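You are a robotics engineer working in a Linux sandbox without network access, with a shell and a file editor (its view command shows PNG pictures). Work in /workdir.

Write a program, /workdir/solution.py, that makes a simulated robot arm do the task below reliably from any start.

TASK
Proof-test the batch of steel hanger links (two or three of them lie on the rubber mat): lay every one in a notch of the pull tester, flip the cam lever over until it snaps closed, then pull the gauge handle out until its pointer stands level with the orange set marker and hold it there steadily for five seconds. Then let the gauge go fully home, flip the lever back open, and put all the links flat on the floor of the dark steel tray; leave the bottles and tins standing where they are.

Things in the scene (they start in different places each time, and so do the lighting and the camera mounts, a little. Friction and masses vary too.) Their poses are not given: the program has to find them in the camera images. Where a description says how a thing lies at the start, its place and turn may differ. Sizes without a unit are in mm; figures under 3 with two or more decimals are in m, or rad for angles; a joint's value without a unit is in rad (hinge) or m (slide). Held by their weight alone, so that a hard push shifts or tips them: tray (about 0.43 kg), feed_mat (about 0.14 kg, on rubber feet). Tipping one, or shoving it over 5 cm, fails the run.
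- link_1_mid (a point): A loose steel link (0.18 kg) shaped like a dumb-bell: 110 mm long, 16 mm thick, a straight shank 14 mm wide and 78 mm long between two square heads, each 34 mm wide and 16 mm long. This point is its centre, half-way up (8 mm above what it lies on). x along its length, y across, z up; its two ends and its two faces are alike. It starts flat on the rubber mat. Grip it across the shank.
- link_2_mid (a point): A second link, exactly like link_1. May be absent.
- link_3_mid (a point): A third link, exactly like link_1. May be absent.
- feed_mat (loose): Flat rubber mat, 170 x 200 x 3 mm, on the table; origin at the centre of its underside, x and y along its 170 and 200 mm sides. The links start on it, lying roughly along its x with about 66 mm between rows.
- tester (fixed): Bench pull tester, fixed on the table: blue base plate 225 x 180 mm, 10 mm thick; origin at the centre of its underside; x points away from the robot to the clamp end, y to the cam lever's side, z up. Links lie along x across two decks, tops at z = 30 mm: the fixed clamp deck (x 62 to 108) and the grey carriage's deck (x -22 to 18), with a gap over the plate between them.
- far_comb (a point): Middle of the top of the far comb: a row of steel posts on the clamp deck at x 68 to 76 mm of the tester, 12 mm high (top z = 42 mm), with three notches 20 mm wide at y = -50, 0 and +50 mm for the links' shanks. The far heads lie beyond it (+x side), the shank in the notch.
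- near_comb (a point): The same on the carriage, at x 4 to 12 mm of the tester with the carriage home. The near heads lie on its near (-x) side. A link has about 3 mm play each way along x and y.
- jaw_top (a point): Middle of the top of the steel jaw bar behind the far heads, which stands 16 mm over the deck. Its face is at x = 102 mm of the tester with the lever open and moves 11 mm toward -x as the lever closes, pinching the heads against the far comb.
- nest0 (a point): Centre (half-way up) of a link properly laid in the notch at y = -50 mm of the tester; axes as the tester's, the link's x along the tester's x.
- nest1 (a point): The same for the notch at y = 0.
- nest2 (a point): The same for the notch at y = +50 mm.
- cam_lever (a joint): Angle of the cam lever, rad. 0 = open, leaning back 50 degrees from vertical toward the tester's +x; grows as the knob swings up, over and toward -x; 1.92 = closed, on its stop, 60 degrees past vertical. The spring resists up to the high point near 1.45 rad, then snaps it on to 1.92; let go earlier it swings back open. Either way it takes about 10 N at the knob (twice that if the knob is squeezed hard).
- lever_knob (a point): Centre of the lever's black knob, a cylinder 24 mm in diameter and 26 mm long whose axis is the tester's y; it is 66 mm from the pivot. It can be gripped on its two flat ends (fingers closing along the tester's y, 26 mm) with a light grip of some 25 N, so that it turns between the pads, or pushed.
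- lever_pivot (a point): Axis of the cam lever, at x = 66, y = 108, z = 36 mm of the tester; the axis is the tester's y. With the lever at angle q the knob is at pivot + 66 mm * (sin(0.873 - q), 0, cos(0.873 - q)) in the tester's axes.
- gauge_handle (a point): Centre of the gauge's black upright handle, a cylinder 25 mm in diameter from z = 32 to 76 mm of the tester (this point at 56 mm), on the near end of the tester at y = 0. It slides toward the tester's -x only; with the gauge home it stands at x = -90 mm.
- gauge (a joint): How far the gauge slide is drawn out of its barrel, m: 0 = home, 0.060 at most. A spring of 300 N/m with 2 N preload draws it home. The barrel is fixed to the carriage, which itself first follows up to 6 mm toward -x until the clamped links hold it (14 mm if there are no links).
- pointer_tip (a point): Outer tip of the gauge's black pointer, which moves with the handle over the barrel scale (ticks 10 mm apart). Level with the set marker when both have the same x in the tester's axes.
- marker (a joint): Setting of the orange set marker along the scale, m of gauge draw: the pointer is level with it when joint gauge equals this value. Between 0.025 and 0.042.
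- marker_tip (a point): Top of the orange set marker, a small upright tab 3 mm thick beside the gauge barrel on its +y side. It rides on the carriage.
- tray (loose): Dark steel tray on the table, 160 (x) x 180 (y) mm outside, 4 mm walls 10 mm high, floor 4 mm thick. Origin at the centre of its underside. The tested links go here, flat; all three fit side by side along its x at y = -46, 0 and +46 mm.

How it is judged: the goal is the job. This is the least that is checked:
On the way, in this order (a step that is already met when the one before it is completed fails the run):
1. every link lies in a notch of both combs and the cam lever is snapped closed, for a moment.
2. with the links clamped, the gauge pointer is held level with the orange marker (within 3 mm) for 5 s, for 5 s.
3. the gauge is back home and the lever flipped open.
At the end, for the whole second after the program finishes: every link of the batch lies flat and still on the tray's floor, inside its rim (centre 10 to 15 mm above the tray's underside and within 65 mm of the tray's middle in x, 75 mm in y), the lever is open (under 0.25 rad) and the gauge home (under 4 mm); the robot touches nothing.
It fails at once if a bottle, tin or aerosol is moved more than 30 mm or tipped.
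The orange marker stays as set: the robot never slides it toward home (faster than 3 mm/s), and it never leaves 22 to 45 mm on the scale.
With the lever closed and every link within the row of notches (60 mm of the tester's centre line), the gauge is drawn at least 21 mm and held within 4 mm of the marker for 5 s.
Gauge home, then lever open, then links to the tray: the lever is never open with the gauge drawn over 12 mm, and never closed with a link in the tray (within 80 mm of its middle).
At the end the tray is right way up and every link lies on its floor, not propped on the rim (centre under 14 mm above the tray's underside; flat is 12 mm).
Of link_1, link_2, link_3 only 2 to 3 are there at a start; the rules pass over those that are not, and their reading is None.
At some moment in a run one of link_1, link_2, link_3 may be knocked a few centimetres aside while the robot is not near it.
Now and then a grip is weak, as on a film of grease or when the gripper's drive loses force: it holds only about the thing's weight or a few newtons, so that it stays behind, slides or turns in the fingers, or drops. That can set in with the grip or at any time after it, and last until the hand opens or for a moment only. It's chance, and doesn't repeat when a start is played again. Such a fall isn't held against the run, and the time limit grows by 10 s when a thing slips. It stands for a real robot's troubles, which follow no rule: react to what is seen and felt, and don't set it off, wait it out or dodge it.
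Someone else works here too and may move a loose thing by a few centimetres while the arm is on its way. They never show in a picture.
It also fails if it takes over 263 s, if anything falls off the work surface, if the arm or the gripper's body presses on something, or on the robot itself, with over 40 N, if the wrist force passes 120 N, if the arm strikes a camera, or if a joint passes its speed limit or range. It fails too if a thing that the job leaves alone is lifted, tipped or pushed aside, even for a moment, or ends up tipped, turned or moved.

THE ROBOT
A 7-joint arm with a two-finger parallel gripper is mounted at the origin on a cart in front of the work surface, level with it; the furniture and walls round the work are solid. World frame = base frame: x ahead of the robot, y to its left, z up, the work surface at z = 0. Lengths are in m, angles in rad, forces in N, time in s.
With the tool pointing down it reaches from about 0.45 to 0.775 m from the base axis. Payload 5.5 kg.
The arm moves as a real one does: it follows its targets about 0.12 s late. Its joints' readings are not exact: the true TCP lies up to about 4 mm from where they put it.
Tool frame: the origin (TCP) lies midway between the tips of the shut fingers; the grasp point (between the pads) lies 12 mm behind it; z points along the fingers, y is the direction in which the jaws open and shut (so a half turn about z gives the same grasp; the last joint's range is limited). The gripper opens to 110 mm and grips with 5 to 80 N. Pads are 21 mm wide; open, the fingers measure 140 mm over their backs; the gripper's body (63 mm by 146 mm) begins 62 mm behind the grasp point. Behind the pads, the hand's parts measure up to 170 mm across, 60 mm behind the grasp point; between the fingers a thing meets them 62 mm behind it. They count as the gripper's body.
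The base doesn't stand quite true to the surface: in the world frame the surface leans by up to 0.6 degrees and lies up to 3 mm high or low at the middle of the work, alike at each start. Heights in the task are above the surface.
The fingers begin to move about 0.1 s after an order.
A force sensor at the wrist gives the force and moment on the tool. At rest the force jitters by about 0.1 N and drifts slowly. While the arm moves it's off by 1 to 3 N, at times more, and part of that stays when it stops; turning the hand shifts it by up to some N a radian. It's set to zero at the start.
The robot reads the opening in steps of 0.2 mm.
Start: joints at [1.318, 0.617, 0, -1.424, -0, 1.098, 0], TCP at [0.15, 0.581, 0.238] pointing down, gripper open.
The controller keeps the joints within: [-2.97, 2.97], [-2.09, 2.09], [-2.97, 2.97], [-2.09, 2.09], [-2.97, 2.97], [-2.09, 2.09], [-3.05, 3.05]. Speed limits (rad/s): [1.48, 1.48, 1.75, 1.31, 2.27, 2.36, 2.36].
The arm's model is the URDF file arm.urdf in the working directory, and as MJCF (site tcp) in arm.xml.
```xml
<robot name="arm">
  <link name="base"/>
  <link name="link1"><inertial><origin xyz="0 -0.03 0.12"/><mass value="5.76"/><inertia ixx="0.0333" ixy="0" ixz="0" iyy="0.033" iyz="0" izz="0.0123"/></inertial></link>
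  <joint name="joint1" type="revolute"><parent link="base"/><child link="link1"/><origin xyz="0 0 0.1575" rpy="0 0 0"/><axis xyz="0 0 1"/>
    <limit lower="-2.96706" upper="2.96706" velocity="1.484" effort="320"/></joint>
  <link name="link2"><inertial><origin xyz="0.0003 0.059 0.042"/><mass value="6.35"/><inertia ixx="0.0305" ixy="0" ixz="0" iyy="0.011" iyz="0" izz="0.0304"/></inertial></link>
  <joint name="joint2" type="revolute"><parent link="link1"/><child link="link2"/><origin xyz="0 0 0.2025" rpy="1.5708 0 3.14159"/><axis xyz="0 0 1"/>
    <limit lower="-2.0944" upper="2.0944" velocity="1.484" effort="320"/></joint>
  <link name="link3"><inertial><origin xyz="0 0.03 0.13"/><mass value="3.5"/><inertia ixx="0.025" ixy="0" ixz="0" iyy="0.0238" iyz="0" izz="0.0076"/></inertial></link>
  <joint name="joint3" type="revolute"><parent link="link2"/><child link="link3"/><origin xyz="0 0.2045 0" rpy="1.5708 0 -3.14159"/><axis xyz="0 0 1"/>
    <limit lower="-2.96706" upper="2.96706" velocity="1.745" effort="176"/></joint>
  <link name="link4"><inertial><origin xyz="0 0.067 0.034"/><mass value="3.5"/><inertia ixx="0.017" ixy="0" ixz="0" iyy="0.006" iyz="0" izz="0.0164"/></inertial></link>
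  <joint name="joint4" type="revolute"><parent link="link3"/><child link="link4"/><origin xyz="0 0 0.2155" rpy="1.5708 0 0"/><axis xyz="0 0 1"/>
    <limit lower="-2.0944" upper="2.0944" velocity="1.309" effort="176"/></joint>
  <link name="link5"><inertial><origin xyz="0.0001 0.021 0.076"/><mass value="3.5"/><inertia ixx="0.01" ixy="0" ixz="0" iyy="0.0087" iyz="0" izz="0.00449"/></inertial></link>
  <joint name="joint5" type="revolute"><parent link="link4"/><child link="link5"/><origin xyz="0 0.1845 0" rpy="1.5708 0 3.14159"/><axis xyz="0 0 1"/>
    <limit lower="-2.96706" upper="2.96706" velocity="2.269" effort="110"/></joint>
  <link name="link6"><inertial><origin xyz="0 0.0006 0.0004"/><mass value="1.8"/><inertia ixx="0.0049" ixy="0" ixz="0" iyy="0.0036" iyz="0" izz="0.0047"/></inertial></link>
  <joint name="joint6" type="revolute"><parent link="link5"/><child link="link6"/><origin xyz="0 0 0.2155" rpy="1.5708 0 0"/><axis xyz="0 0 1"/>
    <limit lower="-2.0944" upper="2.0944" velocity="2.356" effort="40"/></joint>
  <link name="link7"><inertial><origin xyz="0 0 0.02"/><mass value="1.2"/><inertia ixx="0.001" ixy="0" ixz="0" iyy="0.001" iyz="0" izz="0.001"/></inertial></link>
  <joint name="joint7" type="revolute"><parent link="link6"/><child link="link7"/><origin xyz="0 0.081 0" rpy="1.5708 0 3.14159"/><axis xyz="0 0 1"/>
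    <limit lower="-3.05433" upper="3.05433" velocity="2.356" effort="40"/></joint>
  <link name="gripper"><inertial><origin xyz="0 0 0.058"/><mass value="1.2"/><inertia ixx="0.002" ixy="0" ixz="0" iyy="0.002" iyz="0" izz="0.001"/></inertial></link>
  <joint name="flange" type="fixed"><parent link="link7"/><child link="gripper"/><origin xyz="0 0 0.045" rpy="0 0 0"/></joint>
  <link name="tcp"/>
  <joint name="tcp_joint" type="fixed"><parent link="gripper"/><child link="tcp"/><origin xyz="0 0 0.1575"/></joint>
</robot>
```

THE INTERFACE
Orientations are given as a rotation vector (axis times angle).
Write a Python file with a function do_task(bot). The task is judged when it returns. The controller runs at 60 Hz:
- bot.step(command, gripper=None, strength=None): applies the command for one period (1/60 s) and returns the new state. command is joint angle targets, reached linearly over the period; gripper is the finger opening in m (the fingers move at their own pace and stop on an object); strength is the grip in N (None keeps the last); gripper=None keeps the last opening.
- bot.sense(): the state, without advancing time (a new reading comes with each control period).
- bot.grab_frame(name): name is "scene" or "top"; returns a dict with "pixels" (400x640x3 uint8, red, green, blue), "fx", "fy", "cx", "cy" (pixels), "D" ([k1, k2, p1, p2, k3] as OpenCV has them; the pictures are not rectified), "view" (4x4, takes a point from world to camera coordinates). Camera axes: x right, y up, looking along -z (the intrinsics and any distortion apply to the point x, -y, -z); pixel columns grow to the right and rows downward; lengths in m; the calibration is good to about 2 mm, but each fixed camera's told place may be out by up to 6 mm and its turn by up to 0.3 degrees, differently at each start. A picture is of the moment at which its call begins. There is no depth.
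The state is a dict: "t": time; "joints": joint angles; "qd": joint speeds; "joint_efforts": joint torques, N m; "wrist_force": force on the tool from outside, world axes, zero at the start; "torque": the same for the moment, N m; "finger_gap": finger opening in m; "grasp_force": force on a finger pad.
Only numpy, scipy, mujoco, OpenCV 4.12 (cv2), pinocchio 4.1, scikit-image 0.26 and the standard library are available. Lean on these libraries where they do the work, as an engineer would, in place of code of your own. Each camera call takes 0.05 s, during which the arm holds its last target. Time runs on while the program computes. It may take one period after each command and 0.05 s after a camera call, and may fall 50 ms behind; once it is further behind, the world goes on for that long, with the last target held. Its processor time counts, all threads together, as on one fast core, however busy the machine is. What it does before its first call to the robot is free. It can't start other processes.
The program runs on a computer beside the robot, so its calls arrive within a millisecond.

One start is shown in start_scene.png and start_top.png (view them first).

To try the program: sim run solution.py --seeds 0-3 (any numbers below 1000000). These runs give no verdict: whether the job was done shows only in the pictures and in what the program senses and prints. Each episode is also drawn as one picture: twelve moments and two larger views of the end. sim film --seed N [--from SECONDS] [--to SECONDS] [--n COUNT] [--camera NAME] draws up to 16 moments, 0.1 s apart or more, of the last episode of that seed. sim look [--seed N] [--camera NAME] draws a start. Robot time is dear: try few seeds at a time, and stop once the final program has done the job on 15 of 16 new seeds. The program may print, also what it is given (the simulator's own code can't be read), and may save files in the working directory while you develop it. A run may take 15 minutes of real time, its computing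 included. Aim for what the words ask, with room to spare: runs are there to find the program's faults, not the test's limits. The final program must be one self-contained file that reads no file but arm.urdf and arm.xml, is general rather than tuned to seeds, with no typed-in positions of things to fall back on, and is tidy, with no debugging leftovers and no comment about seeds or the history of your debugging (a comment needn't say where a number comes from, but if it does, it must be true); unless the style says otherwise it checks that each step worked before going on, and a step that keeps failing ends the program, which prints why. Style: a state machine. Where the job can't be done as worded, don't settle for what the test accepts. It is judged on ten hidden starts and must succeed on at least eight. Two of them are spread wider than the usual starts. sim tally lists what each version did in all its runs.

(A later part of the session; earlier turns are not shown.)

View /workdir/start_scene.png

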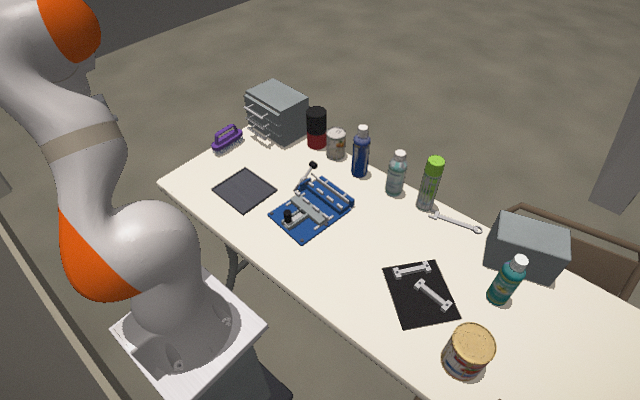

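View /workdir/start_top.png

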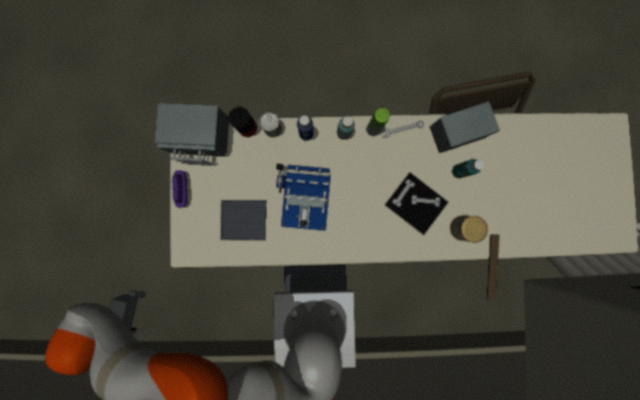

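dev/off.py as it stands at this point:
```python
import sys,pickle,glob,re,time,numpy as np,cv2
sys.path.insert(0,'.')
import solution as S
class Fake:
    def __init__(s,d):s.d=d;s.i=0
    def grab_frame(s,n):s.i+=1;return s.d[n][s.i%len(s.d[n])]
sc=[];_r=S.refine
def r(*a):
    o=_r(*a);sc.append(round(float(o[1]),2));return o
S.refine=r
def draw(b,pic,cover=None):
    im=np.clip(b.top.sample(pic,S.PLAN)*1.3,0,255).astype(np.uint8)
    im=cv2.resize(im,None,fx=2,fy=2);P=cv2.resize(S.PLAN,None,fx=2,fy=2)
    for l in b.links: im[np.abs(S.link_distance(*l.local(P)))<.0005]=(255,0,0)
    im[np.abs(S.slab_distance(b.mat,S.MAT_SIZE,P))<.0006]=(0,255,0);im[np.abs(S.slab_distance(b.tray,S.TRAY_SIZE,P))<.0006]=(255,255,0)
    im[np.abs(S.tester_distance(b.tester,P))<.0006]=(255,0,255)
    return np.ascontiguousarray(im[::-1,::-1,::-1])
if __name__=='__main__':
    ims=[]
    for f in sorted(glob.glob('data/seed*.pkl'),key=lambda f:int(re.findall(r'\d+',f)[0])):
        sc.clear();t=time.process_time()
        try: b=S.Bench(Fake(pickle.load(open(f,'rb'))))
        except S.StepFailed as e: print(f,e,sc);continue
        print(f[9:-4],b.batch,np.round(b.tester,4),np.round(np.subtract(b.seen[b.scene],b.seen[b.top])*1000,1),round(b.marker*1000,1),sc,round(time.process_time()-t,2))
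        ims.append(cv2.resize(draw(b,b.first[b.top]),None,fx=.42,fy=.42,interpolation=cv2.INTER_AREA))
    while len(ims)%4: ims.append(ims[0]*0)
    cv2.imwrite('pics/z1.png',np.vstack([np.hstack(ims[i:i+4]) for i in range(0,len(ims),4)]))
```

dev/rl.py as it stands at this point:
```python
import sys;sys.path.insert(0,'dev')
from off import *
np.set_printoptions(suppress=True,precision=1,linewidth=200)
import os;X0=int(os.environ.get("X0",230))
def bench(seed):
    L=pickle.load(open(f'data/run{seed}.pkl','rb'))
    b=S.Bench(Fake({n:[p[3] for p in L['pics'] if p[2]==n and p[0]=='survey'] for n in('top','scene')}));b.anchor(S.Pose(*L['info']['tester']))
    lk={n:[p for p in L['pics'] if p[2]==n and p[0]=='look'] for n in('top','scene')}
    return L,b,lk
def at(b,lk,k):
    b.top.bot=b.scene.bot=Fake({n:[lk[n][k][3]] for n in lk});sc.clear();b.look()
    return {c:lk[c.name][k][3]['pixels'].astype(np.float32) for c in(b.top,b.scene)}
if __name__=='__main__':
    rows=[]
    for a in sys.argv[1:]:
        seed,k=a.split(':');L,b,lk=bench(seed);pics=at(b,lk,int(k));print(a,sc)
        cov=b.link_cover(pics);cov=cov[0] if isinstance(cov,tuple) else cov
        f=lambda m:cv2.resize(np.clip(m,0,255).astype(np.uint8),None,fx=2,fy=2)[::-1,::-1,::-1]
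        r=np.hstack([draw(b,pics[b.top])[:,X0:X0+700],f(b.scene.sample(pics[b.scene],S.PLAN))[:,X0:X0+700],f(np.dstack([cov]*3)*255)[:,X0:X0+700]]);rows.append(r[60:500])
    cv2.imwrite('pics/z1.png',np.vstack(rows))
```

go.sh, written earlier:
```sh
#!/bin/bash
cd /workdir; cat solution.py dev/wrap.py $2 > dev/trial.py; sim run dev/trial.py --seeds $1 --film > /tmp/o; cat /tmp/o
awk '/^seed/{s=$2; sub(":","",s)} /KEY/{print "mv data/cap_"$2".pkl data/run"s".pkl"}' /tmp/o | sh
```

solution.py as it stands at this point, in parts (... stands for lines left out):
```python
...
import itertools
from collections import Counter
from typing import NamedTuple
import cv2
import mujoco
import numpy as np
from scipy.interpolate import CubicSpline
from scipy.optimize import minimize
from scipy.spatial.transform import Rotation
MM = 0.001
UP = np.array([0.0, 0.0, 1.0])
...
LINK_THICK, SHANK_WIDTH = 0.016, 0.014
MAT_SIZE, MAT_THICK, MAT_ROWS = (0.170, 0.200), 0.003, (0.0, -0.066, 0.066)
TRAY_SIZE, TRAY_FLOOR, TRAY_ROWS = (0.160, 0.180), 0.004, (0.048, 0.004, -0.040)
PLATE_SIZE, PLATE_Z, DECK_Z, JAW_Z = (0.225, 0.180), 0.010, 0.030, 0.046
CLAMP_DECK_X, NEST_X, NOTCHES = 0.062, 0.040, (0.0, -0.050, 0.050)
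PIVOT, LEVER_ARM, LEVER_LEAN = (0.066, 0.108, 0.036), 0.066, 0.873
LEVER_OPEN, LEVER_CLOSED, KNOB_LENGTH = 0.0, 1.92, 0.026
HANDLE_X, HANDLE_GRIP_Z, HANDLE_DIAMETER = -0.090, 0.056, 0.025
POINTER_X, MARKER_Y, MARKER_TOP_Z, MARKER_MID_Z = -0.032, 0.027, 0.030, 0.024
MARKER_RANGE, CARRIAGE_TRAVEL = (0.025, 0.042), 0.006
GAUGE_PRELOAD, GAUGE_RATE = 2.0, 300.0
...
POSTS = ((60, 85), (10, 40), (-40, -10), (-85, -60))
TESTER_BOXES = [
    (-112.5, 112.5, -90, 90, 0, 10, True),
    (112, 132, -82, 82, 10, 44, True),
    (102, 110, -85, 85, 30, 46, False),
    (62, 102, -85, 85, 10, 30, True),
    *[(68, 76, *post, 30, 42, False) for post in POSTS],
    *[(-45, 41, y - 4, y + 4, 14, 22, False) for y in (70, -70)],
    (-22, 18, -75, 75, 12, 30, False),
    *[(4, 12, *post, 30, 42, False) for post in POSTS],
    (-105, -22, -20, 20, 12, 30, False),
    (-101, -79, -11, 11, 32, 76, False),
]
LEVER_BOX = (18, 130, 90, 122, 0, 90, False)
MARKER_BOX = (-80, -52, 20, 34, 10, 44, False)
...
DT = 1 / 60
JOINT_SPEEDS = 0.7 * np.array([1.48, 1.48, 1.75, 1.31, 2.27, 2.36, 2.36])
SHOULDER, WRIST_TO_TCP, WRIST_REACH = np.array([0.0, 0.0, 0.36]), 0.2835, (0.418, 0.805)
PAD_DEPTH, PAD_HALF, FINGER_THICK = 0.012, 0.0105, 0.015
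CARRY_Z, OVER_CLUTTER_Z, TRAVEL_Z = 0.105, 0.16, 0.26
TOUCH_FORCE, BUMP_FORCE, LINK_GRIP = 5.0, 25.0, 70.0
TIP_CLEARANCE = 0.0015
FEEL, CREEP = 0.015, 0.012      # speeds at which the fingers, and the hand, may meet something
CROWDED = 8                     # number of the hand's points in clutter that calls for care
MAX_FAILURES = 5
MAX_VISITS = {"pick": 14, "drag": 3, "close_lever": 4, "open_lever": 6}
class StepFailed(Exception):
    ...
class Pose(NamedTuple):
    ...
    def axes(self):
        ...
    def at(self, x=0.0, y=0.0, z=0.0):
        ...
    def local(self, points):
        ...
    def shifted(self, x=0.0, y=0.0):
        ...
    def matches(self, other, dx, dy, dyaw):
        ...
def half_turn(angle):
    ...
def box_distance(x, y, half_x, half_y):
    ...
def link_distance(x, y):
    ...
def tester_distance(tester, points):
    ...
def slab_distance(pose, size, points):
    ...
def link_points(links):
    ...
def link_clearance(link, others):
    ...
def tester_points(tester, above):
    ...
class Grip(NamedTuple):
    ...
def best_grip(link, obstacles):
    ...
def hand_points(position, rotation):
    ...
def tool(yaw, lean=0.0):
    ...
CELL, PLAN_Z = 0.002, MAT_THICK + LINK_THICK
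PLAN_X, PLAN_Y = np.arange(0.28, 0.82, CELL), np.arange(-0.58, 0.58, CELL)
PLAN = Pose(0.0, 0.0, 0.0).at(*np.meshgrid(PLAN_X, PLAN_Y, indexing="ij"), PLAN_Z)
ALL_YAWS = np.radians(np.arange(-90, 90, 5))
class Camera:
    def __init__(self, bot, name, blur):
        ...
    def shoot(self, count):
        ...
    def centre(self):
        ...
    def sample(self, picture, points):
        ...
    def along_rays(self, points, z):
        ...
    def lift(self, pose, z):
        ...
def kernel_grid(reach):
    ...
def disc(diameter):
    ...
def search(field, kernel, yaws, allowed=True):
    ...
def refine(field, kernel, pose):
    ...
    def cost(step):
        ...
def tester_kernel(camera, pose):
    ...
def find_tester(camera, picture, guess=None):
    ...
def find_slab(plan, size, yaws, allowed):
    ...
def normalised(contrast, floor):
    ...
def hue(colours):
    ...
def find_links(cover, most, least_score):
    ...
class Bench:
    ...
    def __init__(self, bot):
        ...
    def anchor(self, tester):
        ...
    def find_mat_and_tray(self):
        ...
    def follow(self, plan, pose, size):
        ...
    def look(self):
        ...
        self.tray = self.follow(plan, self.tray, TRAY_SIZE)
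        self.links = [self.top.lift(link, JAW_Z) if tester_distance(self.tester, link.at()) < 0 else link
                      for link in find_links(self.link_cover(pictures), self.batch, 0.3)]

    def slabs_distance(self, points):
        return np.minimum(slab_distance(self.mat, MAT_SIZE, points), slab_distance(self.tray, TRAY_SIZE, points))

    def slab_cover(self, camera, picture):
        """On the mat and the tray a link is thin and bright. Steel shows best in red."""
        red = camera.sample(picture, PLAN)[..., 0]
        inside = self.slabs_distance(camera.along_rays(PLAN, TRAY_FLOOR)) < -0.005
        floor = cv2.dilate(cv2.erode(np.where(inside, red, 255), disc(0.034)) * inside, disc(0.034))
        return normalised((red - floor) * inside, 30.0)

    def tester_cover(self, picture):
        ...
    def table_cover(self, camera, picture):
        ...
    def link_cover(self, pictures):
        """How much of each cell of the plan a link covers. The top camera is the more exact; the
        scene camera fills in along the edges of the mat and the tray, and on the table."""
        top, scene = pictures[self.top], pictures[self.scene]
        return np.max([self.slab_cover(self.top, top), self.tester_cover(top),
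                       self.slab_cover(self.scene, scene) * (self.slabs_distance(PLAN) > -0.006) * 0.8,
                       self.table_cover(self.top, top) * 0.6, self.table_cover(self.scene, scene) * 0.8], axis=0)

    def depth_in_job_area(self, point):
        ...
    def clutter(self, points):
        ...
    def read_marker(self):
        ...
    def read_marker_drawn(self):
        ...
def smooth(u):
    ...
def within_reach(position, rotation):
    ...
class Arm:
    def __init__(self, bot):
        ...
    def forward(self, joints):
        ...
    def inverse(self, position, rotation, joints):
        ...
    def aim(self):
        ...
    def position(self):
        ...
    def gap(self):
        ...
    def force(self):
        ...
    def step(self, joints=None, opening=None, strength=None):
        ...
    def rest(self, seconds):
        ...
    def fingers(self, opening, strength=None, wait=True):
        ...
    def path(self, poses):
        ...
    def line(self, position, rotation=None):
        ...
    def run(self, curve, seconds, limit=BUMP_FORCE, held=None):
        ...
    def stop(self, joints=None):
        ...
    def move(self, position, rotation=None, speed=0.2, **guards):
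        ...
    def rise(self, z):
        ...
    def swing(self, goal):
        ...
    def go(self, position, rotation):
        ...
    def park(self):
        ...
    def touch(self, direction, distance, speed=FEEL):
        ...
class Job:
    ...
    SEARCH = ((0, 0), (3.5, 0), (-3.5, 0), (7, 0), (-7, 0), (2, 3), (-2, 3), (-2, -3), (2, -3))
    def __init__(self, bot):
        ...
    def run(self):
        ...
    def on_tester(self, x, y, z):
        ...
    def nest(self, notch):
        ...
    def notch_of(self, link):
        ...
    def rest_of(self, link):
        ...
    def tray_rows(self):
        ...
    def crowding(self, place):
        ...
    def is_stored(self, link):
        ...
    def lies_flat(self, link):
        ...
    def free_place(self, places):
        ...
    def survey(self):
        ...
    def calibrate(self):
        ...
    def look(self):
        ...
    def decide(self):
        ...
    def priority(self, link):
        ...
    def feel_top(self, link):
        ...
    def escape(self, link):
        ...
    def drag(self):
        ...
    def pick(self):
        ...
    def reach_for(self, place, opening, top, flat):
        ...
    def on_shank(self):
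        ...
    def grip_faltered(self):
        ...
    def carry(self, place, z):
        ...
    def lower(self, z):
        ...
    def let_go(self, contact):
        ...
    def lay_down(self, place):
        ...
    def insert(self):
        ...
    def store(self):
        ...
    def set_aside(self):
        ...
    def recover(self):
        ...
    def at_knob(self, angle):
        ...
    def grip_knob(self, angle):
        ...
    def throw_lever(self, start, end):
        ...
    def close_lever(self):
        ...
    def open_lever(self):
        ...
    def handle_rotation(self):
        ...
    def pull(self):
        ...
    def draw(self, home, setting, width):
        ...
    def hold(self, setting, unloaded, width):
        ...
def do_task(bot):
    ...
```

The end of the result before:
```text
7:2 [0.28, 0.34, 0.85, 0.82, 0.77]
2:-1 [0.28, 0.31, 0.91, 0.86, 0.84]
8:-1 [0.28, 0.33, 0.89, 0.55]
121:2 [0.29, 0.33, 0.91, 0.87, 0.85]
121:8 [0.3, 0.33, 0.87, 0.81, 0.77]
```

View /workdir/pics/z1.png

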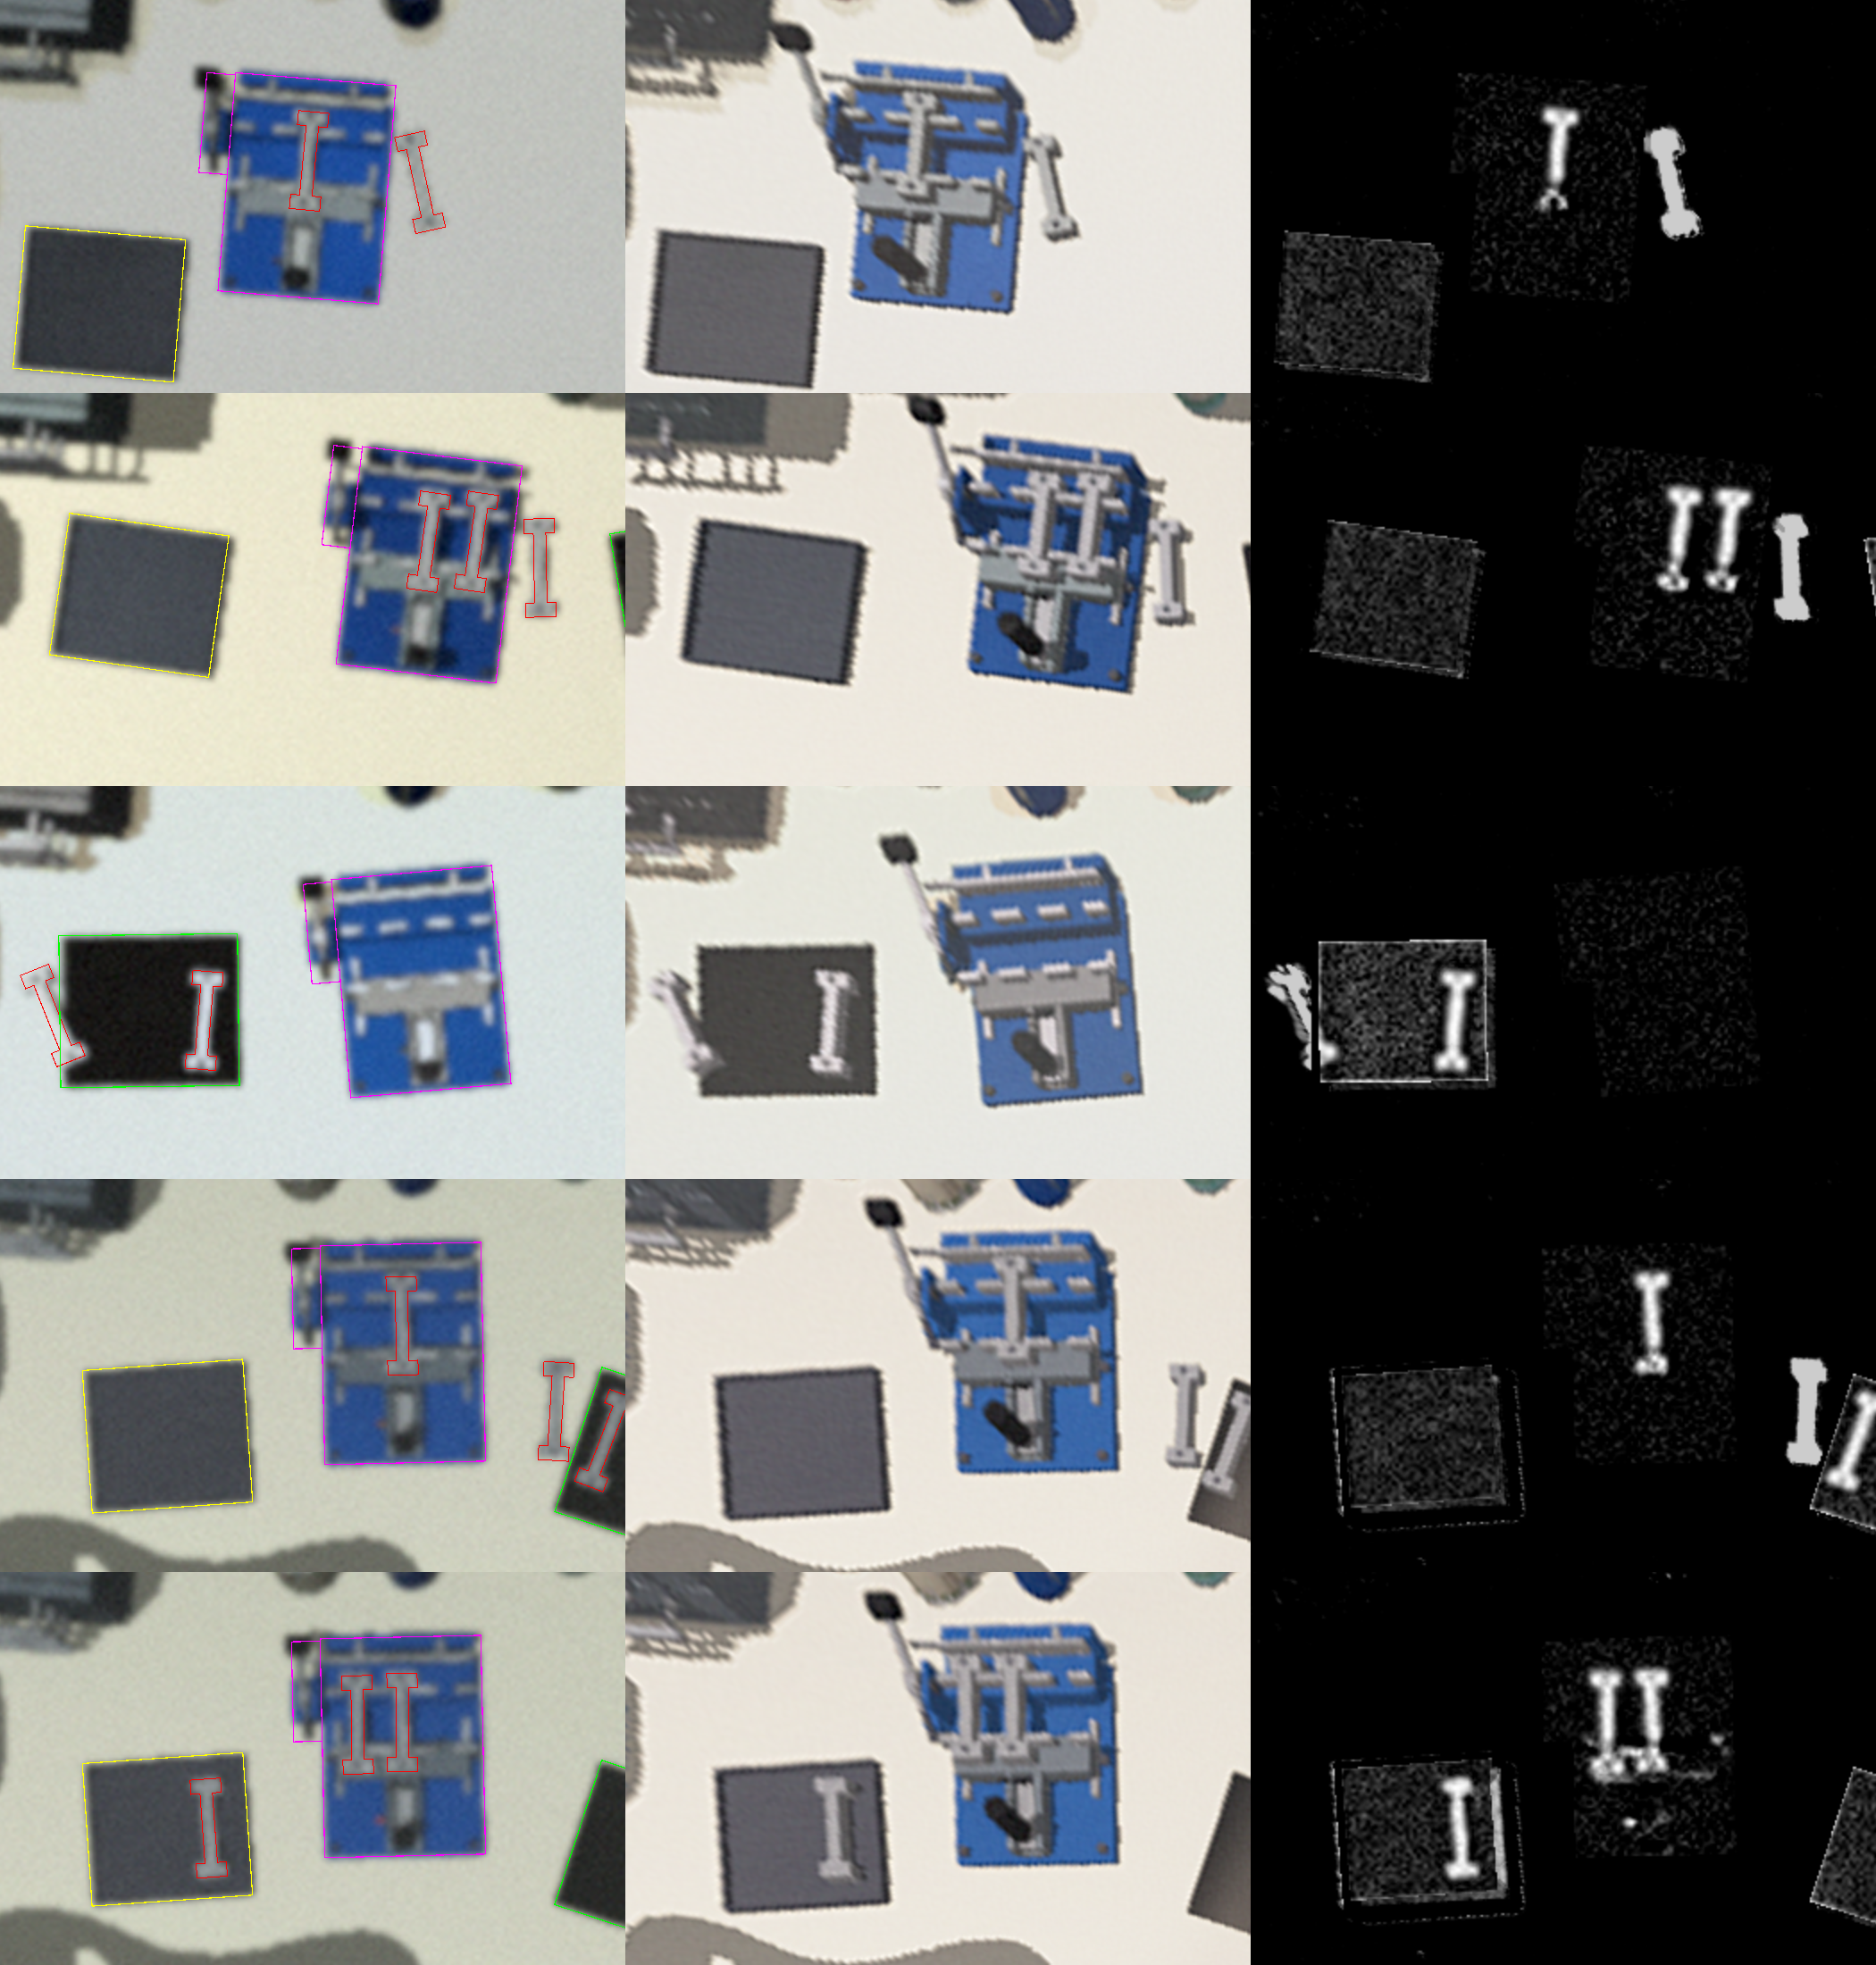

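```bash
cd /workdir; python - <<'E'
exec(open('dev/ed.py').read())
rep("def slab_cover(self, camera, picture):","def slab_cover(self, camera, picture, full_contrast=30.0):")
rep("TRAY_FLOOR)) < -0.005","TRAY_FLOOR)) < -0.0065")
rep("normalised((red - floor) * inside, 30.0)","normalised((red - floor) * inside, full_contrast)")
rep("self.slab_cover(self.scene, scene) * (self.slabs_distance(PLAN) > -0.006)","self.slab_cover(self.scene, scene, 70.0) * (self.slabs_distance(PLAN) > -0.007)")
save()
E
python dev/off.py | awk '{print $1,$2,$(NF-3),$(NF-2),$(NF-1)}' | tr '\n' '|'; cat > dev/p7.py <<'E'
import sys;sys.path.insert(0,'dev')
from rl import *
for seed in sys.argv[1:]:
    L,b,lk=bench(seed);b.batch+=1;o=[];_f=S.find_links
    for k in range(len(lk['top'])):
        at(b,lk,k);o.append(f'{sc[-2]}/{sc[-1]}')
    print(seed,' '.join(o))
E
echo; python dev/p7.py 7 2 8 121 11 123
cat > dev/faults.py <<'E'

# ---- harness: drop a link beside the clutter, lose the knob, lose the handle
FL={'done':set(),'t':None}
_c=Job.carry
def _carry(s,place,z):
    if 'near' not in FL['done']:
        FL['done'].add('near');m=s.bench.mat
        ys=[y for y in np.r_[np.arange(.06,.2,.004),-np.arange(.06,.2,.004)] if s.crowding(m.shifted(0,y))>110]
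        if ys:
            p=m.shifted(0,min(ys,key=abs));print('   DROP near clutter',min(ys,key=abs));s.arm.rise(.125);s.arm.move(p.at(z=.125),tool(p.yaw));s.arm.rest(.3);s.arm.fingers(.03);raise StepFailed('harness')
    return _c(s,place,z)
Job.carry=_carry
_run=Arm.run
def _r2(s,curve,seconds,limit=BUMP_FORCE,held=None):
    if held==KNOB_LENGTH and TAG[0] not in FL['done']:
        FL['done'].add(TAG[0]);FL['t']=s.state['t']+np.random.default_rng().uniform(.8,2.0);print('   KNOB let go after',round(FL['t']-s.state['t'],1))
    return _run(s,curve,seconds,limit,held)
Arm.run=_r2
_h2=Job.hold
def _hold2(s,*a):
    if 'hold' not in FL['done']: FL['done'].add('hold');FL['h']=s.arm.state['t']+2;print('   HANDLE weak')
    return _h2(s,*a)
Job.hold=_hold2
_s=Arm.step
def _step(s,joints=None,opening=None,strength=None):
    t=s.state['t']
    if FL['t'] and t>FL['t']: opening=.034;FL['t']=None;FL['c']=t+.35
    if FL.get('c') and t>FL['c']: opening=0.;FL['c']=None
    if FL.get('h') and t>FL['h']: strength=5;FL['h']=None
    _s(s,joints,opening,strength)
Arm.step=_step
E
dev/go.sh 125,7 dev/faults.py
```

```text
0 2 0.91, 0.9, 0.11]|1 3 0.91, 0.9, 0.9]|2 3 0.91, 0.91, 0.9]|3 3 0.9, 0.89, 0.88]|4 2 0.9, 0.91, 0.13]|5 3 0.93, 0.9, 0.9]|6 3 0.91, 0.91, 0.92]|7 3 0.89, 0.89, 0.89]|8 2 0.92, 0.92, 0.1]|9 3 0.91, 0.91, 0.9]|10 3 0.9, 0.9, 0.89]|11 3 0.93, 0.93, 0.9]|12 3 0.9, 0.9, 0.9]|13 3 0.93, 0.91, 0.91]|103 2 0.91, 0.88, 0.11]|105 2 0.9, 0.89, 0.12]|106 2 0.88, 0.87, 0.12]|110 3 0.9, 0.89, 0.89]|111 3 0.91, 0.91, 0.9]|115 2 0.9, 0.9, 0.13]|116 2 0.91, 0.9, 0.07]|121 3 0.9, 0.9, 0.88]|123 2 0.9, 0.89, 0.16]|125 2 0.91, 0.88, 0.07]|128 2 0.91, 0.91, 0.12]|129 3 0.9, 0.9, 0.88]|132 2 0.91, 0.87, 0.13]|134 2 0.89, 0.88, 0.13]|
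7 0.85/0.15 0.76/0.18 0.77/0.18 0.76/0.18 0.76/0.18 0.76/0.17 0.76/0.16 0.71/0.44 0.69/0.17 0.59/0.18 0.59/0.18 0.6/0.18 0.61/0.2
2 0.87/0.2 0.84/0.23 0.84/0.21 0.85/0.18 0.83/0.2 0.83/0.2 0.83/0.2 0.84/0.18
8 0.55/0.16 0.54/0.18 0.55/0.16 0.55/0.17 0.55/0.17
121 0.86/0.12 0.85/0.11 0.85/0.13 0.85/0.12 0.85/0.14 0.77/0.4 0.8/0.17 0.79/0.16 0.77/0.18 0.79/0.18 0.81/0.15 0.81/0.18 0.87/0.17
seed 125: ran (90.75 s, 7.03 s of it while the program computed)
  peaks (forces smoothed over 0.04 s; joint_speed as a share of its limit): {'wrist_N': 26.57, 'joint_speed': 0.7}; upsets: ['tray was moved 32 mm at 3.0 s']
  printed:
    2 links, marker at 39.4 mm
        0.0 survey F0 
        1.9 calibrate F39 shift [array([1.3, 1.4]), array([-4.4,  1.4])] z 1.1 [0.558, 0.085, -0.092]
       15.8 look F8  M[-16.2  60.6  -2.1] M[ -9.8 -31.3  80.2] sc[0.91, 0.88]
       18.7 pick F32 0.9 [18.  0. 50.]
       DROP near clutter -0.09200000000000003
       26.6 insert F4 
    29.2 s, insert: harness
       29.2 recover F3 
       29.5 look F7  M[-16.   60.2  -2. ] M[   3.6 -128.6   10.6] sc[0.91, 0.62]
       34.0 pick F36 1.4 [18.  0. 50.]
       41.7 insert F6 [39.9 -0.  31.3]
       48.2 look F9  T[40.   0.5 -1. ] M[   3.6 -128.5   10.9] sc[0.84, 0.61]
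       51.3 drag F11 115.9 None
    58.8 s, drag: the fingers found no way down behind the link
       58.8 recover F1 
       59.5 look F7  T[40.   0.5 -1. ] M[   3.6 -128.6   10.8] sc[0.85, 0.61]
       64.0 drag F11 115.9 None
    71.6 s, drag: the fingers found no way down behind the link
       71.6 recover F1 
       72.2 look F7  T[40.   0.5 -1.1] M[   3.7 -128.6   11. ] sc[0.84, 0.61]
       76.8 drag F11 115.9 None
    84.3 s, drag: the fingers found no way down behind the link
       84.3 recover F2 
       84.9 look F7  T[40.   0.5 -1. ] M[   3.7 -128.7   10.8] sc[0.85, 0.61]
    Giving up: drag was done 3 times and the job is no further.
    KEY 176700
seed 7: ran (72.42 s, 7.33 s of it while the program computed)
  peaks (forces smoothed over 0.04 s; joint_speed as a share of its limit): {'wrist_N': 28.11, 'joint_speed': 0.69}; upsets: ['link_2 knocked at 29.4 s']
  printed:
    3 links, marker at 41.1 mm
        0.0 survey F0 
        1.9 calibrate F42 shift [array([-5.3, -0.1]), array([-2.8, -1.3])] z 1.4 [0.538, 0.136, -0.081]
       15.3 look F9  M[-13.7  66.7  -9.2] M[11.7  1.  -5.2] M[-17.1 -58.3  -7.5] sc[0.89, 0.89, 0.87]
       18.4 pick F33 1.4 [11.7  0.  40. ] WEAK20x27
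       DROP near clutter -0.08000000000000002
       25.9 insert F5  WEAK20x102
    28.2 s, insert: harness
       28.2 recover F2 
       28.6 look F8  M[-17.7 -57.   -9.6] M[-54.7 -14.5  -4.5] M[ -14.1 -115.2  -38.5] sc[0.84, 0.81, 0.59]
       33.1 drag F13 112.9 None
    40.7 s, drag: the fingers found no way down behind the link
       40.7 recover F1 
       41.3 look F7  M[-17.7 -56.9  -9.4] M[-54.6 -14.4  -4.8] M[ -13.7 -115.   -37.6] sc[0.84, 0.82, 0.6]
       45.8 drag F11 112.8 None
    53.3 s, drag: the fingers found no way down behind the link
       53.3 recover F2 
       54.0 look F7  M[-17.7 -56.9  -9.5] M[-54.5 -14.4  -4.8] M[ -14.2 -114.9  -37.8] sc[0.84, 0.82, 0.6]
       58.5 drag F11 112.8 None
    66.0 s, drag: the fingers found no way down behind the link
       66.0 recover F2 
       66.6 look F7  M[-17.6 -56.9  -9.4] M[-54.4 -14.5  -4.8] M[ -13.9 -115.2  -37.8] sc[0.84, 0.82, 0.6]
    Giving up: drag was done 3 times and the job is no further.
    KEY 364535
seed 7 drawn, picture: /workdir/pics/film_45_7.png
seed 125 drawn, picture: /workdir/pics/film_45_125.png
2 run
Traceback (most recent call last):
  File "/workdir/dev/p7.py", line 6, in <module>
    at(b,lk,k);o.append(f'{sc[-2]}/{sc[-1]}')
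    ~~^^^^^^^^
  File "/workdir/dev/rl.py", line 11, in at
    b.top.bot=b.scene.bot=Fake({n:[lk[n][k][3]] for n in lk});sc.clear();b.look()
                                   ~~~~~^^^
IndexError: list index out of range
```

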